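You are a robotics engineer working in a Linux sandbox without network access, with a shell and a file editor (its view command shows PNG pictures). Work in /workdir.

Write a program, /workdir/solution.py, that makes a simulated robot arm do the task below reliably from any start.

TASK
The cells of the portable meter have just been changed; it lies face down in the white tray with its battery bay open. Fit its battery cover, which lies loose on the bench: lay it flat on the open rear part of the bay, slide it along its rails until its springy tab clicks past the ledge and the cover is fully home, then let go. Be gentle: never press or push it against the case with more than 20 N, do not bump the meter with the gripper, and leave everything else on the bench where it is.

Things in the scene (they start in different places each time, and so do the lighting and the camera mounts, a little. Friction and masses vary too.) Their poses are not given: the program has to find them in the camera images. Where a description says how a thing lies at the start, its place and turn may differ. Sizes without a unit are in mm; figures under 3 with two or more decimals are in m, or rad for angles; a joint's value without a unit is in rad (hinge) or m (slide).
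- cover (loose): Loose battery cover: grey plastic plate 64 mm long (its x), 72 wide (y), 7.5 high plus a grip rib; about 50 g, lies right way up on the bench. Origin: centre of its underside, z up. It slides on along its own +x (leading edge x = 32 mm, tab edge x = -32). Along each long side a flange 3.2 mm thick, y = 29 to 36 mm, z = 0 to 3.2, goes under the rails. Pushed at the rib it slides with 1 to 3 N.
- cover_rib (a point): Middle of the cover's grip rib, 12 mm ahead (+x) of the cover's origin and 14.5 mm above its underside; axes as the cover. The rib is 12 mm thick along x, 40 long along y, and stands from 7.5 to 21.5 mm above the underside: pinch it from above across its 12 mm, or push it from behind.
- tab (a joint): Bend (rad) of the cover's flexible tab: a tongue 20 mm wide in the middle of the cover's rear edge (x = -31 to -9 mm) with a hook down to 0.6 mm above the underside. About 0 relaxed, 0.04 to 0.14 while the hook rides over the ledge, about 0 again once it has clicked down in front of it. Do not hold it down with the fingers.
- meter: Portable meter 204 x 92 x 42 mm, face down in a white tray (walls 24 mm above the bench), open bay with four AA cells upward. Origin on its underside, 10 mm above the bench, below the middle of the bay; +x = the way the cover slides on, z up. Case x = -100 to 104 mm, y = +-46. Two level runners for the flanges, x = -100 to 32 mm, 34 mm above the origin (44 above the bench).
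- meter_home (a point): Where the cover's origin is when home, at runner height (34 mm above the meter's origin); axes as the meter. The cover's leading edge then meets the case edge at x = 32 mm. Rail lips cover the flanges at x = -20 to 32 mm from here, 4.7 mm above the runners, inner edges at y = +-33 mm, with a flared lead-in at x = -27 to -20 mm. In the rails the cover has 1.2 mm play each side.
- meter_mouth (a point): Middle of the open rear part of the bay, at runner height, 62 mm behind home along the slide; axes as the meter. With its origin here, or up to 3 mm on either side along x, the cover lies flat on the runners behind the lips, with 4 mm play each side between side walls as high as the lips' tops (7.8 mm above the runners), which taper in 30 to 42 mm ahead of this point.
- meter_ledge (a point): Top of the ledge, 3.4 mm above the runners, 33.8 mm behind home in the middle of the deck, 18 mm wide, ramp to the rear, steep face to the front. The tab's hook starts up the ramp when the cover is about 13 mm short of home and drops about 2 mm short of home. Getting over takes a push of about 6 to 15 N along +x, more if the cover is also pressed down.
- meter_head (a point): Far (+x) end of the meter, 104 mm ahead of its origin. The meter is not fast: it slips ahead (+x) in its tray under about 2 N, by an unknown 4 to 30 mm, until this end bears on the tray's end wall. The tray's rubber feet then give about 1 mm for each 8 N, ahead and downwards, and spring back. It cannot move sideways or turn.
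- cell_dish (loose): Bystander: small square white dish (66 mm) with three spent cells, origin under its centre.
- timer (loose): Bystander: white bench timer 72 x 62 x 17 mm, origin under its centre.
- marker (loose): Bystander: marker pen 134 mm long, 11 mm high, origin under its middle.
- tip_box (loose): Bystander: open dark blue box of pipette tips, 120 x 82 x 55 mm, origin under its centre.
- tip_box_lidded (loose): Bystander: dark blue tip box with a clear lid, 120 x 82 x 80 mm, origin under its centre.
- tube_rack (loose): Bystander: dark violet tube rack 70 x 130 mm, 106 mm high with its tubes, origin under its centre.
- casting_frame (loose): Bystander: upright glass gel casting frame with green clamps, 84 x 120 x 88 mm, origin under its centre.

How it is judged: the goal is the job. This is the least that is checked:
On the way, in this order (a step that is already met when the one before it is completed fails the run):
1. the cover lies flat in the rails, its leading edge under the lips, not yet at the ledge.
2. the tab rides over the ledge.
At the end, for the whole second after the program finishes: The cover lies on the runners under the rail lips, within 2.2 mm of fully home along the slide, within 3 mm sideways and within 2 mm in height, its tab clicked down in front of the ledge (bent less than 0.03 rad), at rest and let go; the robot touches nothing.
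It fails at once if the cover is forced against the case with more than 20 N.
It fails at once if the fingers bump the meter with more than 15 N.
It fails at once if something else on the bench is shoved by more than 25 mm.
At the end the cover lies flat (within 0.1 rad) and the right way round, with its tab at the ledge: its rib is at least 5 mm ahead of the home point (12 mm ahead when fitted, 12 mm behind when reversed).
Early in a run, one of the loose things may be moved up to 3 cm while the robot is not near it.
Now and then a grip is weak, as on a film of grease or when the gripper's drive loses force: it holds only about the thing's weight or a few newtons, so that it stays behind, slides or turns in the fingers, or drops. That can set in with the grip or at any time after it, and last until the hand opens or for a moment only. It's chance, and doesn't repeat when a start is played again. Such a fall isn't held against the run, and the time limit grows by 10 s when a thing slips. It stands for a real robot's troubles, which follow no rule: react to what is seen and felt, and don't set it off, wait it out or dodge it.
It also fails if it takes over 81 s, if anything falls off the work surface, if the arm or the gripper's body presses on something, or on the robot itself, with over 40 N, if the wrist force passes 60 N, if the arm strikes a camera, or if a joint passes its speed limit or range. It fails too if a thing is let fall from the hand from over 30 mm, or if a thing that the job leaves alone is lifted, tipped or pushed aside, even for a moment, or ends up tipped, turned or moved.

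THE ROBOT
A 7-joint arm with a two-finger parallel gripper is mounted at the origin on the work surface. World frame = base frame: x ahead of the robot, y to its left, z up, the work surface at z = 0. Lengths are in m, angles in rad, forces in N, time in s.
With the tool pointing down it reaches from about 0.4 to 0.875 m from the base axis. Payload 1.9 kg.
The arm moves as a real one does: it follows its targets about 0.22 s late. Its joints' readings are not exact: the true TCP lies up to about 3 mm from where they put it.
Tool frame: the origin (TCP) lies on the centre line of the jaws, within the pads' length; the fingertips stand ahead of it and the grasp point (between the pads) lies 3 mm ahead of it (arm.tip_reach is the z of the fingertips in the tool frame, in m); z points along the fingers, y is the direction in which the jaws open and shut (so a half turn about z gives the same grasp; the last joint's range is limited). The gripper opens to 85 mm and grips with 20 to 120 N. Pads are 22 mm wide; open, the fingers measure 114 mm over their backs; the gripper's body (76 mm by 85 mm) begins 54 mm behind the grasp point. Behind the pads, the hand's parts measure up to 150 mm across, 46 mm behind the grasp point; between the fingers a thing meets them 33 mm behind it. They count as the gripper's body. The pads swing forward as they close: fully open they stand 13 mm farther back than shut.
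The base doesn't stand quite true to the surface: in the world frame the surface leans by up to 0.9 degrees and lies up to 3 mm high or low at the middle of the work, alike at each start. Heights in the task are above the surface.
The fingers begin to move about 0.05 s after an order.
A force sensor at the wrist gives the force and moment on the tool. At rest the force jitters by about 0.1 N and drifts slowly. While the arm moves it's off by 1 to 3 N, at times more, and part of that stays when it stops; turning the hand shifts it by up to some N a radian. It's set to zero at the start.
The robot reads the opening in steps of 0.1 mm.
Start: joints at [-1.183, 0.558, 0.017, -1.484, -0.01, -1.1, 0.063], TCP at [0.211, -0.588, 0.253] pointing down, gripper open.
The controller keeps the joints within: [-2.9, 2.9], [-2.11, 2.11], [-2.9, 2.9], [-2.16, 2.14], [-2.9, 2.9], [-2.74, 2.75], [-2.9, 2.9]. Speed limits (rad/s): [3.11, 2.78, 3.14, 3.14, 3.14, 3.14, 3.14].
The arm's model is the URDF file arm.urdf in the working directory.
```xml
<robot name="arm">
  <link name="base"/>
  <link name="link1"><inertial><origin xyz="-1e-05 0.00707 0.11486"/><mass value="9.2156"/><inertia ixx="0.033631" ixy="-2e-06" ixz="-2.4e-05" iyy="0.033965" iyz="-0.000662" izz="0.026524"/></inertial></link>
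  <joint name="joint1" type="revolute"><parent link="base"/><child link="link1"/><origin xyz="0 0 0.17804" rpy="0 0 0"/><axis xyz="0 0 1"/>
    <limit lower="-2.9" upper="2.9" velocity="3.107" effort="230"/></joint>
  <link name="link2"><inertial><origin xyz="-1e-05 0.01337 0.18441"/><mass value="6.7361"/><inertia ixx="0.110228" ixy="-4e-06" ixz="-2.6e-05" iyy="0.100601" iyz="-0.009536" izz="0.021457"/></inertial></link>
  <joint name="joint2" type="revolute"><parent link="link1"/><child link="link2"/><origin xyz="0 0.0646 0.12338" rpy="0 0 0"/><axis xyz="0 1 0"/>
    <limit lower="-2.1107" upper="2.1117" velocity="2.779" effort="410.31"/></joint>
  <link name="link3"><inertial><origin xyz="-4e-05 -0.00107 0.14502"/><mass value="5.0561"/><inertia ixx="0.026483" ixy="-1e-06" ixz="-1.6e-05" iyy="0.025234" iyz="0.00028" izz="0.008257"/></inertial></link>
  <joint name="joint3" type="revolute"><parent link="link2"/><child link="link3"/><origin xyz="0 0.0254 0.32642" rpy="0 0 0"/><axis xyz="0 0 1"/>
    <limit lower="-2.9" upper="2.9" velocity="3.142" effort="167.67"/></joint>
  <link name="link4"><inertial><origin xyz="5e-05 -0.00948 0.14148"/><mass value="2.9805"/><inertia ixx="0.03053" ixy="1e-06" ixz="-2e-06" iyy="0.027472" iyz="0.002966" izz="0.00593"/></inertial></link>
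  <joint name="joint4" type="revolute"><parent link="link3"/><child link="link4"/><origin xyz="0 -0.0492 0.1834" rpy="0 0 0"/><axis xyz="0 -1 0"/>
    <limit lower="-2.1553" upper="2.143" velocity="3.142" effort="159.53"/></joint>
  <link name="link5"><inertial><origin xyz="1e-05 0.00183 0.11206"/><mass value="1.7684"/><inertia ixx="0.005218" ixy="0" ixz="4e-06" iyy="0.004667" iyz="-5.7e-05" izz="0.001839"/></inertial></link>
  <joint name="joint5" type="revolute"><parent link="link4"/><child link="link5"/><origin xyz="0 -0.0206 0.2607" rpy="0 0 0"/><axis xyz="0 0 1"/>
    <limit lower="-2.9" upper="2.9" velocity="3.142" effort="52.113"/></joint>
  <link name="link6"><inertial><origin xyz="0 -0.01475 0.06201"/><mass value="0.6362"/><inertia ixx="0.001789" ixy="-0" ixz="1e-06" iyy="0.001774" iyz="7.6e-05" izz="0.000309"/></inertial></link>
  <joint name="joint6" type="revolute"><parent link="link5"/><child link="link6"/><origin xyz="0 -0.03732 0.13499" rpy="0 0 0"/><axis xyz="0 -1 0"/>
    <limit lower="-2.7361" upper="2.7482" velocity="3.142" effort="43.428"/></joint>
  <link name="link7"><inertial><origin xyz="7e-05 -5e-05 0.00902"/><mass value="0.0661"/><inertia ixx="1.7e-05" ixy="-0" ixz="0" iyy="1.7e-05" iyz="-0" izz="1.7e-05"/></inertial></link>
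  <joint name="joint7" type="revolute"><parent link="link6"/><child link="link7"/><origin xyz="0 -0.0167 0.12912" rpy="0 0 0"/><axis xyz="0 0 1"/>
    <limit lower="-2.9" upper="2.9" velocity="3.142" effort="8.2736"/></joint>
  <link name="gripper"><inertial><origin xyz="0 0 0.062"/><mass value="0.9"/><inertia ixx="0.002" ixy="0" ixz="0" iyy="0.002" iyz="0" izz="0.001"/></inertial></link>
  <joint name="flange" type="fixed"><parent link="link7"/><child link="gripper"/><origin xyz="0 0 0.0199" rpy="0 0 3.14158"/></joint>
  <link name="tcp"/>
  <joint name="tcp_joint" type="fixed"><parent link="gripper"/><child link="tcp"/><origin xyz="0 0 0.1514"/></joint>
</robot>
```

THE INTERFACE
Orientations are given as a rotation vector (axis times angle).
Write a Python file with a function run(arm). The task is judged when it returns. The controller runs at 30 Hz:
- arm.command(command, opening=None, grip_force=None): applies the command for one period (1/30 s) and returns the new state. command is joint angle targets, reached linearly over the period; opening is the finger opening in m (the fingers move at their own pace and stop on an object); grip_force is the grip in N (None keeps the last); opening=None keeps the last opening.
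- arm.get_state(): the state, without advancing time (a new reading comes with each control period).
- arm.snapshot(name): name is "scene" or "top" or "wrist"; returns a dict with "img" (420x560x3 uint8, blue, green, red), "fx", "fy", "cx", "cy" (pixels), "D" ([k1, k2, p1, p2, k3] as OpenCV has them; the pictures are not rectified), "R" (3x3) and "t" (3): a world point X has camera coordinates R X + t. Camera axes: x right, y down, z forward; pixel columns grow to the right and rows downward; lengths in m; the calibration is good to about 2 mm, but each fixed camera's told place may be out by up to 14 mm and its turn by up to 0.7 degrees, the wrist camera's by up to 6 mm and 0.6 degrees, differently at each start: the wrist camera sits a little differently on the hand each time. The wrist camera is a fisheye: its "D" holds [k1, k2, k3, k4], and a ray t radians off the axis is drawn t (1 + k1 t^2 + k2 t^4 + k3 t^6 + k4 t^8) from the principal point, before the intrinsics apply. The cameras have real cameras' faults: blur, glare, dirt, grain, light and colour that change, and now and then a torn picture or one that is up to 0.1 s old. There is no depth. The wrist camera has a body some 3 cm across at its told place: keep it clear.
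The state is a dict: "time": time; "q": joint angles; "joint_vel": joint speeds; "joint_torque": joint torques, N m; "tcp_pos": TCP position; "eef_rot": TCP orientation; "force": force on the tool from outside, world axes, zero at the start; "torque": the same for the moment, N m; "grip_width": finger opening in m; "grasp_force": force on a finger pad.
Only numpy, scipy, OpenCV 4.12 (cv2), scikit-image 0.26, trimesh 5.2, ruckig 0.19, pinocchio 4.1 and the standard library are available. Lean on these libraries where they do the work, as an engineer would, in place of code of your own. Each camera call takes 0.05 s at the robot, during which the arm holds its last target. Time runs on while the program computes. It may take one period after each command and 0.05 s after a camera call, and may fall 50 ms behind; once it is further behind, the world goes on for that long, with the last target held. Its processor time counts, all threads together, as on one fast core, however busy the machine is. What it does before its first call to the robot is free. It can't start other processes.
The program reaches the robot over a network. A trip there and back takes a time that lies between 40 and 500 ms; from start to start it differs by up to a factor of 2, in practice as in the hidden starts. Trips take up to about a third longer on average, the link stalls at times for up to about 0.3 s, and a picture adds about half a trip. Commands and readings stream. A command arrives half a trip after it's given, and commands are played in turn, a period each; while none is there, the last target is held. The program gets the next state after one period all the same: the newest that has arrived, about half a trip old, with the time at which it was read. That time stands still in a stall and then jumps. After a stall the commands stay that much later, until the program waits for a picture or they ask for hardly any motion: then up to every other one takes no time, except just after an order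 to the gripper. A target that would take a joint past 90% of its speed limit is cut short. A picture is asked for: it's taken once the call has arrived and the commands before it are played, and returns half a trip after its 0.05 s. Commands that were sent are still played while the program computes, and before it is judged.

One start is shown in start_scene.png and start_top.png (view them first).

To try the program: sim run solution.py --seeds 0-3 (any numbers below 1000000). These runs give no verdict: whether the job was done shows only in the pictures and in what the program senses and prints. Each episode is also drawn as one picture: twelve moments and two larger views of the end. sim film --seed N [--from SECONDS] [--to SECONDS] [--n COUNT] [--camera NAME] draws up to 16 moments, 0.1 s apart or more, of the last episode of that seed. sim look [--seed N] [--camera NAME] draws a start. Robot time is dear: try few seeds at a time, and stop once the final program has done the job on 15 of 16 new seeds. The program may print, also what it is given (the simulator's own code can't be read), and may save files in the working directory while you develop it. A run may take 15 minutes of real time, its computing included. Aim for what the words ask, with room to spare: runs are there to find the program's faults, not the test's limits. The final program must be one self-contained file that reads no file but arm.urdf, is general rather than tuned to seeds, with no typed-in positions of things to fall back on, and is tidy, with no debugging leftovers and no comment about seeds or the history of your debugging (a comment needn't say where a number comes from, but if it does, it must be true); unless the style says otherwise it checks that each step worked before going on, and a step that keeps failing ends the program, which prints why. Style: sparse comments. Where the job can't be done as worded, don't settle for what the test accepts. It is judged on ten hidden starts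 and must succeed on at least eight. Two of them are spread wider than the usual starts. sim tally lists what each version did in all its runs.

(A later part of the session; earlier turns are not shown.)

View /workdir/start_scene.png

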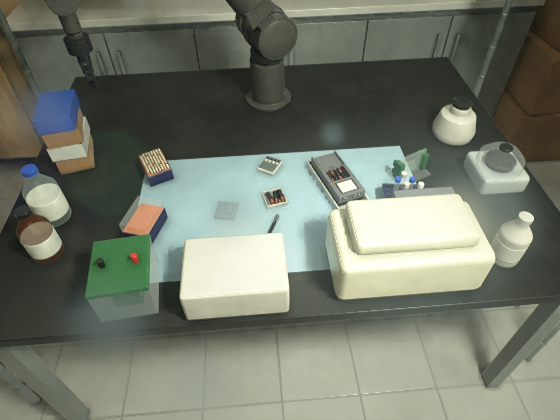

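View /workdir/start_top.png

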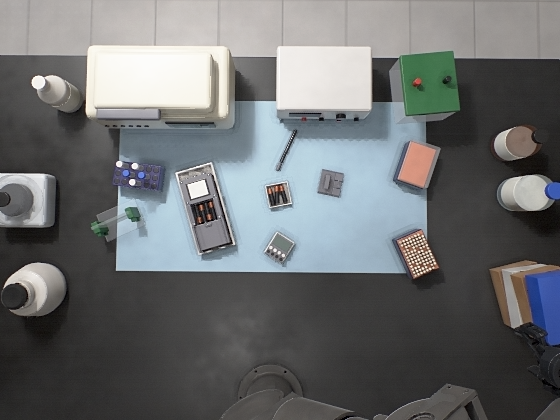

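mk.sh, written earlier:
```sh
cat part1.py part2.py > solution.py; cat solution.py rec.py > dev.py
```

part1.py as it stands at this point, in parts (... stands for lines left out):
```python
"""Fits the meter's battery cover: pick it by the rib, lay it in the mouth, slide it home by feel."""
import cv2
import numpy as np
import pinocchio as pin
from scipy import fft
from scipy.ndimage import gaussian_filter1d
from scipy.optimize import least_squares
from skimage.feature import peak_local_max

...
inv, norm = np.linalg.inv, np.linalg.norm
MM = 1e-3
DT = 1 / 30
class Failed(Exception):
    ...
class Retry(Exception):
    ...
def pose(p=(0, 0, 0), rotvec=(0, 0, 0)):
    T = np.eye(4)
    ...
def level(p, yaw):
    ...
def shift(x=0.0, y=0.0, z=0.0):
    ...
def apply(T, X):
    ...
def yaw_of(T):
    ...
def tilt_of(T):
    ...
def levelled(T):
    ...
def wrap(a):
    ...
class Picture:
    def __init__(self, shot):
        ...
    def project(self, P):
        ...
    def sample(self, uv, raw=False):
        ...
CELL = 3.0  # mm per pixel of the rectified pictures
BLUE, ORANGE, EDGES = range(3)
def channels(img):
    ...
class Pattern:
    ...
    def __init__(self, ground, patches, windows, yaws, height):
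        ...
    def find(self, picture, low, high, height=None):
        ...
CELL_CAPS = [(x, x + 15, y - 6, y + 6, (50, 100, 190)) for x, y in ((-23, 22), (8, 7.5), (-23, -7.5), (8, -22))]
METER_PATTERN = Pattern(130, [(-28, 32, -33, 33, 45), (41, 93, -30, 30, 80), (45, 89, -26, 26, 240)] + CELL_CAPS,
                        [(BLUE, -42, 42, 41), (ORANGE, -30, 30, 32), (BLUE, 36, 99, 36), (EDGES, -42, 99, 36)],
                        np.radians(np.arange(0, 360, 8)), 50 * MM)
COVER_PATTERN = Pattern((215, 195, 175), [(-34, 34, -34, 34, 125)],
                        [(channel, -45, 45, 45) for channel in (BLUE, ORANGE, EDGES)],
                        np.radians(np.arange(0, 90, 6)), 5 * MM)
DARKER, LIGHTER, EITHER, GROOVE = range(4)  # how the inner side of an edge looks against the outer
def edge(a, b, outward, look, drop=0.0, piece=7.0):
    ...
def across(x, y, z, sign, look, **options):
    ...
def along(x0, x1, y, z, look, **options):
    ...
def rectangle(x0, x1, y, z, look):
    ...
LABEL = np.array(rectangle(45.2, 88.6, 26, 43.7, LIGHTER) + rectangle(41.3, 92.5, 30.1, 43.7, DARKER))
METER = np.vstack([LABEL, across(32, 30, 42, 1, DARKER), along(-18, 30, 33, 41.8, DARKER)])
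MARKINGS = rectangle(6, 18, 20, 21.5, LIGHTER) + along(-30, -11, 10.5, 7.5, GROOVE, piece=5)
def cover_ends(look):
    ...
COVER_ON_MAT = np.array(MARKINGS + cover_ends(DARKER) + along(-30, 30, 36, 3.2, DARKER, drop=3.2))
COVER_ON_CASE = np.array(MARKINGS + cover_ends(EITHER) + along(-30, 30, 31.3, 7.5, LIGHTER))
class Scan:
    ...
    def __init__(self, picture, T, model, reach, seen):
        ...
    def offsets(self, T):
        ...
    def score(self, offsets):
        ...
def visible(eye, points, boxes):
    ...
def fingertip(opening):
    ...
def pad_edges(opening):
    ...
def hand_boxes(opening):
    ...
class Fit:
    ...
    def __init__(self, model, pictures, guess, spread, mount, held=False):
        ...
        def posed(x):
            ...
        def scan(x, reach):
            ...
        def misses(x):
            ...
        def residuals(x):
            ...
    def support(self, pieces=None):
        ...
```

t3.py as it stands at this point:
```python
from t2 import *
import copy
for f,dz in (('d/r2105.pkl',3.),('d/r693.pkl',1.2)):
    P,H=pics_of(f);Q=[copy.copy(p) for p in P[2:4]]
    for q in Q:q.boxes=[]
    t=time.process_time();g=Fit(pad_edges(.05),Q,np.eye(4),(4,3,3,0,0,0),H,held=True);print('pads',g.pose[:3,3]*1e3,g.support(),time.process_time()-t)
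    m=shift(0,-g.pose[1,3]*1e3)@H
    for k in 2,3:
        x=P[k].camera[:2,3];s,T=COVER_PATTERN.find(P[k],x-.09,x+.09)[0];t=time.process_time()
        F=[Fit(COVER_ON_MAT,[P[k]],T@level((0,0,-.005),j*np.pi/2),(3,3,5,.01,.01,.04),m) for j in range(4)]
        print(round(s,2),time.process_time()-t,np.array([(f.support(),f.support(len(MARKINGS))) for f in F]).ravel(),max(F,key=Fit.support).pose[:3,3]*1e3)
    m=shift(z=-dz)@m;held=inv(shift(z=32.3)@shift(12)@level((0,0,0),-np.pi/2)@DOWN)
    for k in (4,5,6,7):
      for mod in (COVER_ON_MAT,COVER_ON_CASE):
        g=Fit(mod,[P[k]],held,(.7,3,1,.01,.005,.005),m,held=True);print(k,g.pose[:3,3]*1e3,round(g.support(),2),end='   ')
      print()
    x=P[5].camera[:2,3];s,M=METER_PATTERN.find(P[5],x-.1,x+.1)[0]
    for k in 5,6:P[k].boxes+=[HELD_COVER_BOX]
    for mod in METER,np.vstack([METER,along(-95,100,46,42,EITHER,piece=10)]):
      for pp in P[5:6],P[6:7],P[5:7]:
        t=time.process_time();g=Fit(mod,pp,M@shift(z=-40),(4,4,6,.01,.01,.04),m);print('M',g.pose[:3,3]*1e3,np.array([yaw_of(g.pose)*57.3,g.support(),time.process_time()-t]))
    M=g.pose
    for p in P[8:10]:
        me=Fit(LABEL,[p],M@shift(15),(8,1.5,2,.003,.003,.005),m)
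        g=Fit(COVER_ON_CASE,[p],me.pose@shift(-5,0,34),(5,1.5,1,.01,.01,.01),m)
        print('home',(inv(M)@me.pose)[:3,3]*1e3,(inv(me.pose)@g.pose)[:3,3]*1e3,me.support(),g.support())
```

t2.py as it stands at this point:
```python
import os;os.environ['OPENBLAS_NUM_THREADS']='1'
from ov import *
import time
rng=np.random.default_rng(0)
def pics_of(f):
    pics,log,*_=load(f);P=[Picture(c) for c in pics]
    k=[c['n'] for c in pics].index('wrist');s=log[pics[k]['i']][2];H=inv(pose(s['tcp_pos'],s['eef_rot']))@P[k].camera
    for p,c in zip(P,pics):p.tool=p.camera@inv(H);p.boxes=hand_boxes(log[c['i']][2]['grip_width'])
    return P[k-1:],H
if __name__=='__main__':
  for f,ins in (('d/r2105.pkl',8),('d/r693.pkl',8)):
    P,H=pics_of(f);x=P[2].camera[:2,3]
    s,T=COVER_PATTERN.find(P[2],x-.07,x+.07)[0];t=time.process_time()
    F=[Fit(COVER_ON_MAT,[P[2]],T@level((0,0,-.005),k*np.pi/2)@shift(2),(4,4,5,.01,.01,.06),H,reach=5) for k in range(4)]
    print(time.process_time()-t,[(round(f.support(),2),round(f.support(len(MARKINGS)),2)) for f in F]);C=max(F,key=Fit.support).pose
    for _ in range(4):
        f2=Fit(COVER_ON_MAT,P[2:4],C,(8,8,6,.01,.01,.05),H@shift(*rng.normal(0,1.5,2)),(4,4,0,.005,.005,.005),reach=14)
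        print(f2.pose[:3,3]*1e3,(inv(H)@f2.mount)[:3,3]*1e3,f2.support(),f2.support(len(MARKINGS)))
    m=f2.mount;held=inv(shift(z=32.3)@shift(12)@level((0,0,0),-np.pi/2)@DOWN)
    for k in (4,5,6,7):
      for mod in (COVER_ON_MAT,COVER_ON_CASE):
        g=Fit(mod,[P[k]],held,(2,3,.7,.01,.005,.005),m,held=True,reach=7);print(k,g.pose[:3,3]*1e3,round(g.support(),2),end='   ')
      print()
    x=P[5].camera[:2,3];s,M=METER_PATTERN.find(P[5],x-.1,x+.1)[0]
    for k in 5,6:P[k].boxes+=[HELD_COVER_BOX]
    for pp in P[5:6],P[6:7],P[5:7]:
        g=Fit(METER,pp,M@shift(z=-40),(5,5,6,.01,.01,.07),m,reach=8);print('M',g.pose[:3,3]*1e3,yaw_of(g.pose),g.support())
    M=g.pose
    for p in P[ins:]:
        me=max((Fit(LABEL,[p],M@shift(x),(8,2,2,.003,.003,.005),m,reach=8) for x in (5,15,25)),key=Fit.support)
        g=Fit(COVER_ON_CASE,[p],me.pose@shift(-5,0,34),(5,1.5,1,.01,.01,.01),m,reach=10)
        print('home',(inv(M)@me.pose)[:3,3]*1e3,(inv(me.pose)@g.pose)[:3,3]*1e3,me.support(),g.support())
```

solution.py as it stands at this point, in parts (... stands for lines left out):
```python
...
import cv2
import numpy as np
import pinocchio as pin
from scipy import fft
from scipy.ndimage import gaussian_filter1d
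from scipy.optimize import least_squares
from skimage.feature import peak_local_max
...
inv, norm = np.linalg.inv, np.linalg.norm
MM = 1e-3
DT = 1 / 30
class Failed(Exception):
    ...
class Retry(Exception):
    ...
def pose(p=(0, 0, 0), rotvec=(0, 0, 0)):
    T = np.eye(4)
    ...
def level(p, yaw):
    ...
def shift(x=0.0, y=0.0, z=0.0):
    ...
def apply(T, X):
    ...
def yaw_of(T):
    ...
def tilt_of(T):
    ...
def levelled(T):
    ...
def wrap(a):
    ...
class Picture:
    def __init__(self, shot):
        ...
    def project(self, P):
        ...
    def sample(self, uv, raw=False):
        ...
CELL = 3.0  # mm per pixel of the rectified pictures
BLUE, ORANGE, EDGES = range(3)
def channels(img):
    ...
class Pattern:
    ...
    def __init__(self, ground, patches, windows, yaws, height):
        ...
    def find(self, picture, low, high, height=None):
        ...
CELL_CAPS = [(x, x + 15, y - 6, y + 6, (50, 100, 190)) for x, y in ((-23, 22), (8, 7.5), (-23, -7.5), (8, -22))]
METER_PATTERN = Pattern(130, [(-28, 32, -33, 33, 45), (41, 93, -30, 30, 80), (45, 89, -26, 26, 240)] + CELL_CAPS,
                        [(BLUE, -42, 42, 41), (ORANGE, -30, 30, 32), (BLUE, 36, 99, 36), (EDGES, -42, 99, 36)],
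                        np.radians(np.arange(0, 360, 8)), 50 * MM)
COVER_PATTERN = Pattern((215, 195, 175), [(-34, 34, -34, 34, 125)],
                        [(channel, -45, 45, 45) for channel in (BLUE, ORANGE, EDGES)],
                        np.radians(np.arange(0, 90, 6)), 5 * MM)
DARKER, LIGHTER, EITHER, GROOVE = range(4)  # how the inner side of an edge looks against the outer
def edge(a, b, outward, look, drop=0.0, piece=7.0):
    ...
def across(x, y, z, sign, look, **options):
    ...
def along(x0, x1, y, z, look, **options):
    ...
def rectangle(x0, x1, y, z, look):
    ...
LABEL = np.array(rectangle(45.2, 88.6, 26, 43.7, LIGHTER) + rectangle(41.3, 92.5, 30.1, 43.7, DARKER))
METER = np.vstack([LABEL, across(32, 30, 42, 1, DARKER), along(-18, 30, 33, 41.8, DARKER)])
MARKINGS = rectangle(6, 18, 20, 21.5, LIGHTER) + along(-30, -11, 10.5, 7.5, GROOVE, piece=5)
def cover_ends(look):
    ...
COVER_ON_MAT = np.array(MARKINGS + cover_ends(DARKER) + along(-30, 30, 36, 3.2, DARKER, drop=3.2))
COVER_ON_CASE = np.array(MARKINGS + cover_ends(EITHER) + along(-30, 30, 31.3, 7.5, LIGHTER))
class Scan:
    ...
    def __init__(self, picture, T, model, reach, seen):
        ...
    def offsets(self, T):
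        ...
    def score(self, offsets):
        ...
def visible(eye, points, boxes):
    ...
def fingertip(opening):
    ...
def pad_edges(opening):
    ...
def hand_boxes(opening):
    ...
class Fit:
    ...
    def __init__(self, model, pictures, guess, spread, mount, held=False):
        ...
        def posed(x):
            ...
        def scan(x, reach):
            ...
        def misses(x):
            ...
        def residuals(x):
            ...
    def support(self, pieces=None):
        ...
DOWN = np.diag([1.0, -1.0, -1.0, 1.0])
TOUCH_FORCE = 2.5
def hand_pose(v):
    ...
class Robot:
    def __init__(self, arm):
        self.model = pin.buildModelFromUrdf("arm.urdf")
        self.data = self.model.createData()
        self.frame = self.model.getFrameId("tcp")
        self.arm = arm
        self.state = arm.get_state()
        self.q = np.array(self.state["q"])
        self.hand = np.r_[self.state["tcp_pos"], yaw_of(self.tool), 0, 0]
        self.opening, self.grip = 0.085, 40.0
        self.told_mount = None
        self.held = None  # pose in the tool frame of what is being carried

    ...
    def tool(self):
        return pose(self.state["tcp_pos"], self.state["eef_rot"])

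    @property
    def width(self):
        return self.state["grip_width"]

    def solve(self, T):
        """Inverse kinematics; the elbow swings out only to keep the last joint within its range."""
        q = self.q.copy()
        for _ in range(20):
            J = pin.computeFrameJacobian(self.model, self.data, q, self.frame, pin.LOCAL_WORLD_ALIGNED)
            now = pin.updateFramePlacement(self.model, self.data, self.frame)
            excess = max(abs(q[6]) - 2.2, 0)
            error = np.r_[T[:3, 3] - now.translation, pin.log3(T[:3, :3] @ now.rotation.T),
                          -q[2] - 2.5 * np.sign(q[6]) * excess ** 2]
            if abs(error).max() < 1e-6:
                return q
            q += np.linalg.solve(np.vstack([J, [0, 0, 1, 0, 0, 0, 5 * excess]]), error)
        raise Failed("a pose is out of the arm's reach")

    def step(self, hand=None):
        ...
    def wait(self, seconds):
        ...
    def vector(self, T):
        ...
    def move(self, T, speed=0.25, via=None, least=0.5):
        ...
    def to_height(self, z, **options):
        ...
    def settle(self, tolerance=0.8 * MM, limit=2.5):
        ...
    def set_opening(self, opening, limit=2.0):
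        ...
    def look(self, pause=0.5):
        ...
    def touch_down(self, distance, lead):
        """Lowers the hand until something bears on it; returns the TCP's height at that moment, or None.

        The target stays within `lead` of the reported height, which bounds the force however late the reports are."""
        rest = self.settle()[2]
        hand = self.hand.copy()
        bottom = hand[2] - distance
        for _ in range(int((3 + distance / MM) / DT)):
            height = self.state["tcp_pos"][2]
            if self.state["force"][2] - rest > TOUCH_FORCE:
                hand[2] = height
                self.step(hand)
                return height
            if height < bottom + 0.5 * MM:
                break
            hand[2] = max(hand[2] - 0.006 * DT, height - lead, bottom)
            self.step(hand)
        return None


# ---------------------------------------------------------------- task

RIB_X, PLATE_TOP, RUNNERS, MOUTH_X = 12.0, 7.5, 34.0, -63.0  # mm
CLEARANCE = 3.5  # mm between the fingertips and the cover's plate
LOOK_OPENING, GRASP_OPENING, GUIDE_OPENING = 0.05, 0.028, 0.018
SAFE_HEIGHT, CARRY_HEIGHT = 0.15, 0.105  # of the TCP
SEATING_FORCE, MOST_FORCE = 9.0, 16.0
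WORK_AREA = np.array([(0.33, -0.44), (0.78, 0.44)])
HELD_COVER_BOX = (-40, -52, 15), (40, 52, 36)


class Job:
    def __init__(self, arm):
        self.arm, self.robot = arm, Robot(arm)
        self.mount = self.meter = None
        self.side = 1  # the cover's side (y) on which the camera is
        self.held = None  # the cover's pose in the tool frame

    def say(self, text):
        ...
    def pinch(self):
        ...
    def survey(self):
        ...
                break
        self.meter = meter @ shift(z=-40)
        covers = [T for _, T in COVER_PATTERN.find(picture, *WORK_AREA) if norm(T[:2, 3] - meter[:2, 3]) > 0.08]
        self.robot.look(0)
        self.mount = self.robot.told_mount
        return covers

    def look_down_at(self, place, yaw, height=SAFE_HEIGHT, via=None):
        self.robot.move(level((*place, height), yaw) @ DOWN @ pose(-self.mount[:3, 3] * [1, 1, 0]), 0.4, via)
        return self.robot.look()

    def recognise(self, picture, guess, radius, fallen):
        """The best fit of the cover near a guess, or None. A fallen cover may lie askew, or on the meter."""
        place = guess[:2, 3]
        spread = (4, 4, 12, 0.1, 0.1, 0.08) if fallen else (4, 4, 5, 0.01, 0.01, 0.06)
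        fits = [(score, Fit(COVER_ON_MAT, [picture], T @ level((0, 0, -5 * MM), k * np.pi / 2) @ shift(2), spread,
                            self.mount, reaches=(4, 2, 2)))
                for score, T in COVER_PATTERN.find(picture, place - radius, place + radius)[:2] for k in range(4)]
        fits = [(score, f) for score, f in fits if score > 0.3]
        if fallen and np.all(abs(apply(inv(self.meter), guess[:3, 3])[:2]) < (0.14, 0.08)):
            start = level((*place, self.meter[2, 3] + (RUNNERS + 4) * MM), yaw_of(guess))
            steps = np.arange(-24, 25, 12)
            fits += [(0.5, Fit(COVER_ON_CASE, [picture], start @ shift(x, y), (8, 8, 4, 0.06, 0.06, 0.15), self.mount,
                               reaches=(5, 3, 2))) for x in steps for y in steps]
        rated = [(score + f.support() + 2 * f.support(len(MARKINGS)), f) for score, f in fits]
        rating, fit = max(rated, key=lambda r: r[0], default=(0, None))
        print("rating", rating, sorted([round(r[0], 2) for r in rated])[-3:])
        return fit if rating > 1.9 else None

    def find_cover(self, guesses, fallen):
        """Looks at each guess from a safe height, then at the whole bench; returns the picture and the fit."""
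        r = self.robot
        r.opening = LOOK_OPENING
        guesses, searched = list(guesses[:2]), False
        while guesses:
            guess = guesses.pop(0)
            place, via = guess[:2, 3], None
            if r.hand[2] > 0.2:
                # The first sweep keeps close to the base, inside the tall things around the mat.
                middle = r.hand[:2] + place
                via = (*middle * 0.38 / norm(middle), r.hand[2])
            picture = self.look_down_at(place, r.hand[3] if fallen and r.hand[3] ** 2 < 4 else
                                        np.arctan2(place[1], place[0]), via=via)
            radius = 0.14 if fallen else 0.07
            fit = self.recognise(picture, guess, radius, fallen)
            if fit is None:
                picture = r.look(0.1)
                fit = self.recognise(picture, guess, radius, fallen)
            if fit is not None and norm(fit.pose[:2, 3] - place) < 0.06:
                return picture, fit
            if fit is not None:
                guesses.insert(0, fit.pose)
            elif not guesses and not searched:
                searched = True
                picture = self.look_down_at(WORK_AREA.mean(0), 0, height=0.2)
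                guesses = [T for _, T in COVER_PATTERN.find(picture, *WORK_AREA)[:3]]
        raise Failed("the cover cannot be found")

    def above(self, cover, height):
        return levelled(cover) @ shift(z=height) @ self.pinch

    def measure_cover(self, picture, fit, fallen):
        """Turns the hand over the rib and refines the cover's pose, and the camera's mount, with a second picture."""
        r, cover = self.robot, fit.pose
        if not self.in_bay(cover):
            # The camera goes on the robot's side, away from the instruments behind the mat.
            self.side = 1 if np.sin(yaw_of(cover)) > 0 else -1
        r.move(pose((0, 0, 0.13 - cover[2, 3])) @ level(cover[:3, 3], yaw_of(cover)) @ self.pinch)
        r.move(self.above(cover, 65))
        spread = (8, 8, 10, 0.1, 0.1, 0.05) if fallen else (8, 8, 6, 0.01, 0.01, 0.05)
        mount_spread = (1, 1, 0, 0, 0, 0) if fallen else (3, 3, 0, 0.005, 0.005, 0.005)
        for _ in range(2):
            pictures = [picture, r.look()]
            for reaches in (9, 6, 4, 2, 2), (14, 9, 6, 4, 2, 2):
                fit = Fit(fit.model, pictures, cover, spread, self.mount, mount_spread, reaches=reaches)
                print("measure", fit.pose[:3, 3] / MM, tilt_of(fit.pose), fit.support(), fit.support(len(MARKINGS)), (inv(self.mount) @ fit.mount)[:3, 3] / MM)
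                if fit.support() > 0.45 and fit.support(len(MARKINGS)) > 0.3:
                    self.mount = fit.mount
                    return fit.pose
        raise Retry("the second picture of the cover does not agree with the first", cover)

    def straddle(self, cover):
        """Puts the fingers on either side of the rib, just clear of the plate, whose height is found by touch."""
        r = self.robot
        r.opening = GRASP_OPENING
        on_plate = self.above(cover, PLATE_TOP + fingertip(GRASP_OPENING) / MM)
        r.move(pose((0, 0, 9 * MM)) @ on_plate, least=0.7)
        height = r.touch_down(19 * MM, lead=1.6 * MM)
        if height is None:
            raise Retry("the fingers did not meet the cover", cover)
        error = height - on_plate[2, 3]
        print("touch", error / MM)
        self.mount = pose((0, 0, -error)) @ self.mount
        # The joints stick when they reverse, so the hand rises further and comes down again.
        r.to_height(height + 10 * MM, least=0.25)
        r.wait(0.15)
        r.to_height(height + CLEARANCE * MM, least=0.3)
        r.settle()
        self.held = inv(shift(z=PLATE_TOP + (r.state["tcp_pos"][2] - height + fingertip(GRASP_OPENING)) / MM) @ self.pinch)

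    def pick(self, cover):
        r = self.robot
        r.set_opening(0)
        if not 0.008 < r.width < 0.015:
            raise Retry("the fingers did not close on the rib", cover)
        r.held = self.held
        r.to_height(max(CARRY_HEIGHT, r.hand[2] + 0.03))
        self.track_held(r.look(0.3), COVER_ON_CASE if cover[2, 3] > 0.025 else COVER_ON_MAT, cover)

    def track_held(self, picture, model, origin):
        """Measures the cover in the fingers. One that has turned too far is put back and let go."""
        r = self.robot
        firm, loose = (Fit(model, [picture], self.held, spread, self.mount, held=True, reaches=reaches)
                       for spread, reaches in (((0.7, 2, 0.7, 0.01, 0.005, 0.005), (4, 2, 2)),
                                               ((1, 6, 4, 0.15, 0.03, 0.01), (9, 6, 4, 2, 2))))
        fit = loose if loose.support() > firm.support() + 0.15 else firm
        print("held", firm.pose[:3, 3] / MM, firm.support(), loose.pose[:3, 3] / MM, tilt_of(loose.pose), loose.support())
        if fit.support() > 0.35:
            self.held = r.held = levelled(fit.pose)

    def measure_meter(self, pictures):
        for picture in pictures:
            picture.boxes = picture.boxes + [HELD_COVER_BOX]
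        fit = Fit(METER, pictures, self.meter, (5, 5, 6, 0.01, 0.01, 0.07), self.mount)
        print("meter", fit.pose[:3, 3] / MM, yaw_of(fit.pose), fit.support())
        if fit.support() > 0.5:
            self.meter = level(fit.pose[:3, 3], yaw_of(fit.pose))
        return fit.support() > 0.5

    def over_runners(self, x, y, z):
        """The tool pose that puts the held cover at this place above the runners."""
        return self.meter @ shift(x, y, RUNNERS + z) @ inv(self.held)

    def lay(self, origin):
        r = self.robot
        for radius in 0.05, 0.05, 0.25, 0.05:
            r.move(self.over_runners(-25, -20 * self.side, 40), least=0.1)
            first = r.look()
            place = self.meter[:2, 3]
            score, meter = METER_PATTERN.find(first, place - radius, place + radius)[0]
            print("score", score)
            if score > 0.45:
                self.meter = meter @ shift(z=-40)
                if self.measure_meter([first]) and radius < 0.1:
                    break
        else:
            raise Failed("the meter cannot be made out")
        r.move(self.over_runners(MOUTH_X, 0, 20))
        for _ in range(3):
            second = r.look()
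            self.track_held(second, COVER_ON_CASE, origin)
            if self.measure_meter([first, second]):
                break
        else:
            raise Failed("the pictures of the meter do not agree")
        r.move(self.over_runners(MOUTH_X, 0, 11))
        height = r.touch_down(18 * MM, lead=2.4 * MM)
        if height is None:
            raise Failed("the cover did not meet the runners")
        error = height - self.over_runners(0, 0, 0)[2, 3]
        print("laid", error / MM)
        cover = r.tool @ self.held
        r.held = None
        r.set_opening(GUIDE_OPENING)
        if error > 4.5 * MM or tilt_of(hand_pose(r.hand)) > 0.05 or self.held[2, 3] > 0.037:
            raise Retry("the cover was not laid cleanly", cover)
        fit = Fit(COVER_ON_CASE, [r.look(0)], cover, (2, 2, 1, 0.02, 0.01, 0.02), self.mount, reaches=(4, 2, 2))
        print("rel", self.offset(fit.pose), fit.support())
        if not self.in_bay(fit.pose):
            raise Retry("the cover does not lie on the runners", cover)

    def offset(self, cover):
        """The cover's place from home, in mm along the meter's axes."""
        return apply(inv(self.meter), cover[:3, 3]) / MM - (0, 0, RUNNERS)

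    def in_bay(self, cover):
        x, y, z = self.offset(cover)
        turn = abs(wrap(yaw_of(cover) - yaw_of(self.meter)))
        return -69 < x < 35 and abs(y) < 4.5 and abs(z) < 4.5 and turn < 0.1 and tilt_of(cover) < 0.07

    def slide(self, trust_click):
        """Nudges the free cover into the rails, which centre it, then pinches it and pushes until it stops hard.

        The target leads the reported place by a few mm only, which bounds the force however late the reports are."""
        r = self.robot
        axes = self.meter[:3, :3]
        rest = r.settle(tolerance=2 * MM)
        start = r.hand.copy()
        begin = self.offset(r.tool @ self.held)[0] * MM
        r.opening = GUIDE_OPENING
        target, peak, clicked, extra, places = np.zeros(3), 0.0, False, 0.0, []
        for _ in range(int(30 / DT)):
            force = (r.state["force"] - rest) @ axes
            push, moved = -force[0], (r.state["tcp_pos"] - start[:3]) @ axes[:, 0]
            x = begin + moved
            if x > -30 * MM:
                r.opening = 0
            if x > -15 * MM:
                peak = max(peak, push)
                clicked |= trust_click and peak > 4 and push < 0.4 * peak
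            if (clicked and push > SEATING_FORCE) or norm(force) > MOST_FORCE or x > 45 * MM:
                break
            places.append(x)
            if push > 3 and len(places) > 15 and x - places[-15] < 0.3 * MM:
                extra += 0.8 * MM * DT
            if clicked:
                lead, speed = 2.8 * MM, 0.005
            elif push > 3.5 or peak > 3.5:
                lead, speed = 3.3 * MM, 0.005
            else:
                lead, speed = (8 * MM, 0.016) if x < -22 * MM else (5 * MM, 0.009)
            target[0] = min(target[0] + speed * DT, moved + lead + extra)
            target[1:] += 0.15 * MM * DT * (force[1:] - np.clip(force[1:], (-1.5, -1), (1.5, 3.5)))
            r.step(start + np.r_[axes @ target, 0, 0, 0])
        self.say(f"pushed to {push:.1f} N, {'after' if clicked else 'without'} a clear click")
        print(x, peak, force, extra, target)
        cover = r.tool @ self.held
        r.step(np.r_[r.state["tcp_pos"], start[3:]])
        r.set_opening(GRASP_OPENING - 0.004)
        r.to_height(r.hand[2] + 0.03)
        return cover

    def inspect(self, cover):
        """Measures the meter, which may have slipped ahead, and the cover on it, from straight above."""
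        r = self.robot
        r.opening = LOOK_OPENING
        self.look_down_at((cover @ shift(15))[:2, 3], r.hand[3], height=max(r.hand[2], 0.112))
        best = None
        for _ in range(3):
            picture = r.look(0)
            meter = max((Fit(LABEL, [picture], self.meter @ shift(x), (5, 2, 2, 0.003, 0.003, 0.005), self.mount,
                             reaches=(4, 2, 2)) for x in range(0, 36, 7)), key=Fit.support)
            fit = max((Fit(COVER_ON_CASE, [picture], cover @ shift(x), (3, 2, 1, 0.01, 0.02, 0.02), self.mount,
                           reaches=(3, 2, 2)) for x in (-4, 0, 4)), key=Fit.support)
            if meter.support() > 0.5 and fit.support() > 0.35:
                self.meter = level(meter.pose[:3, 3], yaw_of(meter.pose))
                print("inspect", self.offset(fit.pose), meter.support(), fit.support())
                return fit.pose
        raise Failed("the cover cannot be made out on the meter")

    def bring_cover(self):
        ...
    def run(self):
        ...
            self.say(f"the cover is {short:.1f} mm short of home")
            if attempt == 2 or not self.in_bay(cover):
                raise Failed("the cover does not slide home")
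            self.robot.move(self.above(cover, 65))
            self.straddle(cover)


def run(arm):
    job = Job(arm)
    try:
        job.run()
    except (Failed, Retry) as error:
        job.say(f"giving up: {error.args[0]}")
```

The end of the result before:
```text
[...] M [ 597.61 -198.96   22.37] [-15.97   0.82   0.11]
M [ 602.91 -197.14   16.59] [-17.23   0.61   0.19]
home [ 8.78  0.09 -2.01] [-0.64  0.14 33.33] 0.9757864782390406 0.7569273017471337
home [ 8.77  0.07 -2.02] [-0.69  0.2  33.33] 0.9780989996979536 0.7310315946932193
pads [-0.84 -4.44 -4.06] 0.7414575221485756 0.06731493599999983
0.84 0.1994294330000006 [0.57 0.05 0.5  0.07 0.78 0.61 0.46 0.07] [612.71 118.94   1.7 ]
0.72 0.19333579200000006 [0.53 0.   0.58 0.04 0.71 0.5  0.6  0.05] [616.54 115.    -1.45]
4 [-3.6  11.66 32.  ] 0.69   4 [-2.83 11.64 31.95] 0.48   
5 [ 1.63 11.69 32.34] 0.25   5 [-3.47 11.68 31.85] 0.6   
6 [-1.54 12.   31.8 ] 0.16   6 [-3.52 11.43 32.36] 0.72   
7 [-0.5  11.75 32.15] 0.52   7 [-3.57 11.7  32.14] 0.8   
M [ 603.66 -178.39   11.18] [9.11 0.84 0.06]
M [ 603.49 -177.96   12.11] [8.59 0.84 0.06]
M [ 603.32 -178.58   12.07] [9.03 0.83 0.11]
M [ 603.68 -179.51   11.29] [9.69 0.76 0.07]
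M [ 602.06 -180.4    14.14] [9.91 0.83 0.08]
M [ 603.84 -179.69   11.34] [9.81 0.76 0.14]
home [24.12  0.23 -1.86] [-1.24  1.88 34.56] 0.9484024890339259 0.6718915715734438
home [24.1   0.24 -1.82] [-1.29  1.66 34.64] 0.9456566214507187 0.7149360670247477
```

```bash
cd /workdir; python - <<'E'
s=open('part2.py').read()
def rep(a,b):
    global s
    assert a in s,a
    s=s.replace(a,b)
def block(a,b,new):
    global s
    i=s.index(a);j=s.index(b,i);s=s[:i]+new+s[j:]
rep("        rest = self.settle()[2]\n","        self.free_force = self.settle()\n")
rep('''self.state["force"][2] - rest > TOUCH_FORCE''',"self.touching")
rep("        self.told_mount = None\n        self.held","        self.free_force = np.zeros(3)\n        self.told_mount = None\n        self.held")
rep("    def solve(self, T):",'''    @property
    def touching(self):
        return self.state["force"][2] - self.free_force[2] > TOUCH_FORCE

    def solve(self, T):''')
rep('''        return None


# ---''','''        return None

    def back_off(self, height):
        """Rises out of contact to `height`. The joints stick when they reverse, so it overshoots on purpose."""
        self.to_height(height + 6.5 * MM, least=0.25)
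        self.wait(0.15)
        self.to_height(height, least=0.3)
        self.settle()


# ---''')
block("    def look_down_at","    def offset(",'''    def look_down_at(self, place, yaw, height=SAFE_HEIGHT, via=None):
        T = level((*place, height), yaw) @ DOWN @ pose(-self.mount[:3, 3] * [1, 1, 0])
        T[:2, 3] *= max(1, NEAREST_REACH / norm(T[:2, 3]))
        self.robot.move(T, 0.4, via)
        return self.robot.look()

    def recognise(self, picture, guess, radius, fallen):
        """The best fit of the cover near a guess, or None. A fallen cover may lie askew, or on the meter."""
        place = guess[:2, 3]
        spread = (4, 4, 12, 0.1, 0.1, 0.05) if fallen else (3, 3, 5, 0.01, 0.01, 0.04)
        fits = [Fit(COVER_ON_MAT, [picture], T @ level((0, 0, -5 * MM), k * np.pi / 2), spread, self.mount)
                for score, T in COVER_PATTERN.find(picture, place - radius, place + radius)[:2] if score > 0.25
                for k in range(4)]
        if fallen and np.all(abs(self.offset(guess)[:2]) < (160, 100)):
            start = level((*place, self.meter[2, 3] + (RUNNERS + 4) * MM), yaw_of(guess))
            fits += [Fit(COVER_ON_CASE, [picture], start @ shift(x, y), (7, 7, 5, 0.06, 0.06, 0.1), self.mount)
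                     for x in (-25, 0, 25) for y in (-25, 0, 25)]
        print("likeness", np.sort([likeness(f) for f in fits])[-3:])
        return max((f for f in fits if likeness(f) > 0.55), key=likeness, default=None)

    def find_cover(self, guesses, fallen):
        """Looks at each guess from a safe height, then at the whole bench."""
        r = self.robot
        r.opening = LOOK_OPENING
        guesses, searched = list(guesses[:2]), False
        while guesses:
            guess = guesses.pop(0)
            place, via = guess[:2, 3], None
            if r.hand[2] > 0.22:
                # The first sweep keeps close to the base, inside the tall things around the mat.
                middle = r.hand[:2] + place
                via = (*middle * 0.38 / norm(middle), r.hand[2])
            keep_turn = fallen and (abs(r.hand[3]) < 2 or norm(place) < 0.64)
            picture = self.look_down_at(place, r.hand[3] if keep_turn else np.arctan2(place[1], place[0]), via=via)
            radius = 0.14 if fallen else 0.07
            fit = self.recognise(picture, guess, radius, fallen) or self.recognise(r.look(0.1), guess, radius, fallen)
            if fit:
                return fit
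            if not guesses and not searched:
                searched = True
                picture = self.look_down_at(WORK_AREA.mean(0), 0, height=0.2)
                guesses = [T for _, T in COVER_PATTERN.find(picture, *WORK_AREA)[:3]]
        raise Failed("the cover cannot be found")

    def above(self, cover, height):
        return levelled(cover) @ shift(z=height) @ self.pinch

    def centre_camera(self, picture):
        """Corrects the camera's place along the jaws' travel from where it sees the pads."""
        unmasked = copy.copy(picture)
        unmasked.boxes = []
        fit = Fit(pad_edges(self.robot.width), [unmasked], np.eye(4), (4, 3, 3, 0, 0, 0), self.mount, held=True)
        print("pads", fit.pose[:3, 3] / MM, fit.support())
        if fit.support() > 0.4:
            self.mount = pose((0, -fit.pose[1, 3], 0)) @ self.mount

    def measure_cover(self, fit, fallen):
        """Turns the hand over the rib and measures the cover again from close by, as it may have been moved."""
        r, cover = self.robot, fit.pose
        # The camera goes on the robot's side, away from the instruments behind the mat.
        if not fallen or np.cos(yaw_of(cover @ self.pinch)) > 0.5:
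            self.side = 1 if np.sin(yaw_of(cover)) > 0 else -1
        r.move(level((*cover[:2, 3], 0.135), yaw_of(cover)) @ self.pinch)
        spread = (5, 5, 8, 0.1, 0.1, 0.03) if fallen else (5, 5, 5, 0.01, 0.01, 0.03)
        for _ in range(3):
            r.move(self.above(cover, 65))
            picture = r.look()
            self.centre_camera(picture)
            close = Fit(fit.model, [picture], cover, spread, self.mount)
            if likeness(close) < 0.55:
                close = self.recognise(picture, cover, 0.05, fallen) or close
            print("measure", close.pose[:3, 3] / MM, tilt_of(close.pose), likeness(close))
            if likeness(close) > 0.42:
                change, cover = inv(cover) @ close.pose, close.pose
                if norm(change[:2, 3]) < 0.025 and abs(yaw_of(change)) < 0.3:
                    return cover
                if abs(yaw_of(change)) > 0.3:
                    break
        raise Retry("the cover is not as it first seemed", cover)

    def straddle(self, cover, calibrate=False):
        """Puts the fingers on either side of the rib, just clear of the plate, whose height is found by touch."""
        r = self.robot
        tip = fingertip(GRASP_OPENING)
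        on_plate = self.above(cover, PLATE_TOP + tip / MM)
        r.move(pose((0, 0, 9 * MM)) @ on_plate, least=0.8)
        r.wait(0.25)
        r.opening = GRASP_OPENING
        height = r.touch_down(19 * MM, lead=1.6 * MM)
        if height is None:
            raise Retry("the fingers did not meet the cover", cover)
        correction = pose((0, 0, height - on_plate[2, 3]))
        print("touch", correction[2, 3] / MM)
        if calibrate:
            self.mount = inv(correction) @ self.mount
        r.back_off(height + CLEARANCE * MM)
        self.held = inv(shift(z=PLATE_TOP + (r.state["tcp_pos"][2] - height + tip) / MM) @ self.pinch)
        return correction @ cover

    def pick(self, cover):
        r = self.robot
        r.set_opening(0)
        if not 0.008 < r.width < 0.015:
            raise Retry("the fingers did not close on the rib", cover)
        r.held = self.held
        r.to_height(max(CARRY_HEIGHT, r.hand[2] + 0.03))
        self.track_held(r.look(0.2), COVER_ON_CASE if cover[2, 3] > 0.025 else COVER_ON_MAT)

    def track_held(self, picture, model):
        """Measures the cover in the fingers, allowing for a slide or a turn if that fits clearly better."""
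        firm, loose = (Fit(model, [picture], self.held, spread, self.mount, held=True)
                       for spread in ((0.7, 2, 0.7, 0.01, 0.005, 0.005), (1, 5, 4, 0.15, 0.03, 0.01)))
        fit = loose if loose.support() > firm.support() + 0.15 else firm
        print("held", firm.pose[:3, 3] / MM, np.array([firm.support(), loose.support(), tilt_of(loose.pose)]), loose.pose[:3, 3] / MM)
        if fit.support() > 0.35:
            self.held = self.robot.held = levelled(fit.pose)

    def measure_meter(self, pictures, guess):
        for picture in pictures:
            picture.boxes = picture.boxes + [HELD_COVER_BOX]
        fit = Fit(METER, pictures, guess, (4, 4, 6, 0.01, 0.01, 0.04), self.mount)
        print("meter", fit.pose[:3, 3] / MM, np.array([yaw_of(fit.pose) * 57.3, fit.support()]))
        if fit.support() > 0.55:
            self.meter, self.meter_known = level(fit.pose[:3, 3], yaw_of(fit.pose)), True
        return fit.support() > 0.55

    def over_runners(self, x, y, z):
        """The tool pose that puts the held cover at this place above the runners."""
        return self.meter @ shift(x, y, RUNNERS + z) @ inv(self.held)

    def find_meter(self):
        """Carries the cover over the meter; returns a picture from which the meter was measured."""
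        for radius in 0.05, 0.05, 0.25, 0.05:
            self.robot.move(self.over_runners(-25, -20 * self.side, 40))
            picture, before = self.robot.look(), self.meter
            score, T = METER_PATTERN.find(picture, before[:2, 3] - radius, before[:2, 3] + radius)[0]
            print("score", score)
            if self.measure_meter([picture], T @ shift(z=-40)):
                change = inv(before) @ self.meter
                if norm(change[:2, 3]) < 0.06 and abs(yaw_of(change)) < 0.4:
                    return picture
        raise Failed("the meter cannot be made out")

    def lay(self):
        r = self.robot
        pictures = [self.find_meter()]
        r.move(self.over_runners(MOUTH_X, 0, 20))
        for _ in range(3):
            picture = r.look()
            self.track_held(picture, COVER_ON_CASE)
            if self.measure_meter(pictures + [picture], self.meter):
                break
            pictures = []
        else:
            raise Failed("the meter cannot be made out from above its mouth")
        r.move(self.over_runners(MOUTH_X, 0, 11))
        height = r.touch_down(19 * MM, lead=2.4 * MM)
        if height is None:
            raise Failed("the cover did not meet the runners")
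        cover, r.held = r.tool @ self.held, None
        print("laid", self.offset(cover))
        r.set_opening(GUIDE_OPENING)
        fit = Fit(COVER_ON_CASE, [r.look(0)], cover, (1.5, 2, 1, 0.02, 0.01, 0.02), self.mount)
        print("rel", self.offset(fit.pose), fit.support())
        askew_in_hand = tilt_of(self.held) > 0.05 or self.held[2, 3] > 0.036
        if askew_in_hand or self.offset(cover)[2] > 4.5 or not self.on_runners(fit.pose):
            raise Retry("the cover may not lie flat on the runners", cover)
        if r.touching:
            r.back_off(height + CLEARANCE * MM)

''')
block("    def in_bay","    def slide",'''    def on_runners(self, cover):
        x, y, z = self.offset(cover)
        turn = abs(wrap(yaw_of(cover) - yaw_of(self.meter)))
        return self.meter_known and x > -70 and abs(y) < 4.2 and abs(z) < 4.5 and turn < 0.1 and tilt_of(cover) < 0.06

''')
rep('''        r.step(np.r_[r.state["tcp_pos"], start[3:]])
        r.set_opening(GRASP_OPENING - 0.004)
        r.to_height(r.hand[2] + 0.03)
        return cover
''','''        self.let_go()
        return cover

    def let_go(self):
        """Opens slowly, or the tray would spring back and throw the cover towards the ledge."""
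        r = self.robot
        r.step(np.r_[r.state["tcp_pos"], r.hand[3:]])
        for r.opening in np.linspace(r.width - MM, 0.024, 36):
            r.step()
        r.wait(0.15)
        r.to_height(r.hand[2] + 0.03)
''')
rep("        cover = r.tool @ self.held\n        self.let_go()\n        return cover\n","        self.let_go()\n")
block("    def inspect","def run(arm)",'''    def inspect(self):
        """Measures the meter, which may have slipped ahead, and the cover on it, from straight above."""
        r = self.robot
        r.opening = LOOK_OPENING
        cover = hand_pose(r.hand) @ self.held
        picture = self.look_down_at((cover @ shift(15))[:2, 3], r.hand[3], height=r.hand[2])
        for _ in range(3):
            meter = Fit(LABEL, [picture], self.meter @ shift(14), (9, 1.5, 2, 0.003, 0.003, 0.005), self.mount)
            guess = meter.pose @ shift(apply(inv(meter.pose), cover[:3, 3])[0] / MM - 3, 0, RUNNERS)
            fit = Fit(COVER_ON_CASE, [picture], guess, (3, 1.5, 1, 0.01, 0.01, 0.01), self.mount)
            print("inspect", apply(inv(meter.pose), fit.pose[:3, 3]) / MM, meter.support(), fit.support())
            if meter.support() > 0.5 and fit.support() > 0.35:
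                self.meter = level(meter.pose[:3, 3], yaw_of(meter.pose))
                return fit.pose
            picture = r.look(0)
        raise Failed("the cover cannot be made out on the meter")

    def bring_cover(self):
        """Ends with the cover on the runners and the fingers on either side of its rib."""
        r = self.robot
        guesses, fallen = self.survey(), False
        for _ in range(4):
            try:
                cover = self.measure_cover(self.find_cover(guesses, fallen), fallen)
                cover = self.straddle(cover, calibrate=not fallen)
                if not (self.on_runners(cover) and self.offset(cover)[0] < -57):
                    self.pick(cover)
                    self.lay()
                return
            except Retry as retry:
                why, last_seen = retry.args
                self.say(why)
                guesses, fallen, r.held = [last_seen], True, None
                r.set_opening(GRASP_OPENING)
                r.to_height(max(r.hand[2], 0.135))
        raise Failed("the cover could not be brought to the meter")

    def run(self):
        self.bring_cover()
        self.say("the cover lies on the runners")
        for attempt in range(3):
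            self.slide(trust_click=attempt == 0)
            cover = self.inspect()
            short = -self.offset(cover)[0]
            if not self.on_runners(cover):
                raise Failed("the cover has left the runners")
            if short < 2.5:
                self.say("the cover is home")
                return
            self.say(f"the cover is {short:.1f} mm short of home")
            if attempt < 2:
                self.robot.move(self.above(cover, 65))
                self.straddle(cover)
        raise Failed("the cover does not slide home")


''')
rep("        self.mount = self.meter = None\n","        self.mount = None  # the wrist camera's pose in the tool frame\n        self.meter, self.meter_known = None, False\n")
rep("SAFE_HEIGHT, CARRY_HEIGHT = 0.15, 0.105 ","SAFE_HEIGHT, CARRY_HEIGHT, NEAREST_REACH = 0.15, 0.105, 0.42 ")
rep("class Job:",'''def likeness(fit):
    """How well a fit shows the cover; its rib and slots tell it from other square things, and tell its direction."""
    return (fit.support() + fit.support(len(MARKINGS))) / 2


class Job:''')
open('part2.py','w').write(s)
s=open('part1.py').read();s=s.replace("import cv2\n","import copy\n\nimport cv2\n",1);open('part1.py','w').write(s)
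E
sh mk.sh; python - <<'E'
from t2 import *
pics,log,*_=load('d/r693.pkl')
class A:
    def get_state(s):return log[0][2]
    def command(s,q,**k):Q.append(q);return log[0][2]
for p,y in [((.42,0,.15),0),((.38,0,.03),0),((.40,0,.03),3.14),((.3,.3,.03),-2.2),((.7,.2,.03),3.3),((.72,-.35,.03),2.6),((.45,.3,.03),-2.6)]:
    Q=[];r=Robot(A());a=np.arctan2(p[1],p[0]);mid=r.hand[:2]+p[:2]
    r.move(level((*p[:2],.15),a)@DOWN,.4,(*mid*.38/norm(mid),.253));r.move(level(p,y)@DOWN);r.move(level((.58,0.2,.11),-1.57*np.sign(y))@DOWN)
    Q=np.array(Q);print(abs(Q).max(0),abs(np.diff(Q,axis=0)).max(0)*30)
E
sim run dev.py --seeds 0,2
```

```text
[1.17 0.71 0.   2.2  0.   1.1  0.39] [1.64 0.62 0.   1.1  0.   0.49 0.54]
[1.17 0.71 0.   2.31 0.   1.1  0.39] [1.68 0.74 0.   1.15 0.   0.92 0.5 ]
[1.17 0.71 0.22 2.37 0.58 1.1  2.5 ] [1.67 0.64 0.55 1.13 1.12 0.51 2.49]
[1.17 0.73 0.3  2.35 0.53 1.1  2.55] [2.38 0.66 0.64 1.09 1.09 0.43 2.65]
[1.17 0.94 0.47 2.02 0.48 1.1  2.63] [1.65 0.77 1.   1.1  1.04 0.39 2.39]
[1.17 1.08 0.58 1.83 0.57 1.23 2.68] [0.98 0.91 1.19 1.47 1.19 0.59 2.81]
[1.17 0.72 0.37 2.2  0.49 1.1  2.58] [2.04 0.61 0.87 0.99 1.1  0.4  2.35]
seed 0: ran (42.56 s, 0.57 s of it while the program computed)
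  peaks (forces smoothed over 0.04 s; joint_speed as a share of its limit): {'wrist_N': 11.68, 'joint_speed': 0.72}
  printed:
    likeness [0.2  0.24 0.75]
    pads [-2.1   1.3  -2.41] 0.881930283655705
    likeness [0.28 0.32 0.7 ]
    measure [596.62 275.92  -5.75] 0.0037120581165398458 0.6969481468424789
    touch 3.044503247291889
    held [ 1.18 11.78 32.53] [0.6  0.64 0.06] [ 0.89 11.84 32.08]
    score 0.6026012301445007
    meter [ 602.35 -197.2    17.41] [-17.12   0.98]
    held [ 2.32 11.57 32.32] [0.63 0.67 0.01] [ 2.97 11.84 29.34]
    meter [ 602.14 -197.33   17.64] [-17.21   0.9 ]
    laid [-62.82   0.18  -5.34]
    rel [-62.99   0.18  -4.4 ] 0.6888863105217978
     29.2 s  the cover lies on the runners
     37.8 s  pushed to 9.0 N, after a clear click
    0.009169947867230258 9.001055810770298 [-9.   -1.03  4.33] 0.0 [0.08 0.   0.  ]
    inspect [-0.78 -0.76 32.86] 0.9814072174419769 0.7384291410628019
     41.1 s  the cover is home
    d/r2105.pkl
seed 2: ran (40.67 s, 0.44 s of it while the program computed)
  peaks (forces smoothed over 0.04 s; joint_speed as a share of its limit): {'wrist_N': 11.58, 'joint_speed': 0.86}
  printed:
    likeness [0.29 0.31 0.82]
    pads [-3.34  0.15 -0.2 ] 0.9836834048041163
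    likeness [0.25 0.27 0.51]
    measure [641.73 186.21  -2.15] 0.009398673689589274 0.5228866665009316
    touch 0.17705850439932516
    held [ -1.21 -11.94  32.38] [0.75 0.77 0.01] [ -1.51 -12.14  33.27]
    score 0.6688786372542381
    meter [ 567.   -204.     10.75] [-14.5    0.95]
    held [  0.79 -11.94  32.02] [0.66 0.79 0.02] [  2.06 -12.03  28.61]
    meter [ 566.7  -203.89   11.81] [-14.46   0.9 ]
    laid [-62.96   0.15   0.53]
    rel [-63.11   0.02   0.61] 0.7436992350394835
     26.3 s  the cover lies on the runners
     35.8 s  pushed to 9.3 N, after a clear click
    0.01640397116478648 9.257639931777295 [-9.26  0.18  3.92] 0.0 [0.08 0.   0.  ]
    inspect [-0.89 -0.07 33.78] 0.9543737829828619 0.6736124561330536
     39.1 s  the cover is home
    d/r3540.pkl
seed 0 drawn, picture: /workdir/pics/film_10_0.png
seed 2 drawn, picture: /workdir/pics/film_10_2.png
2 run
```

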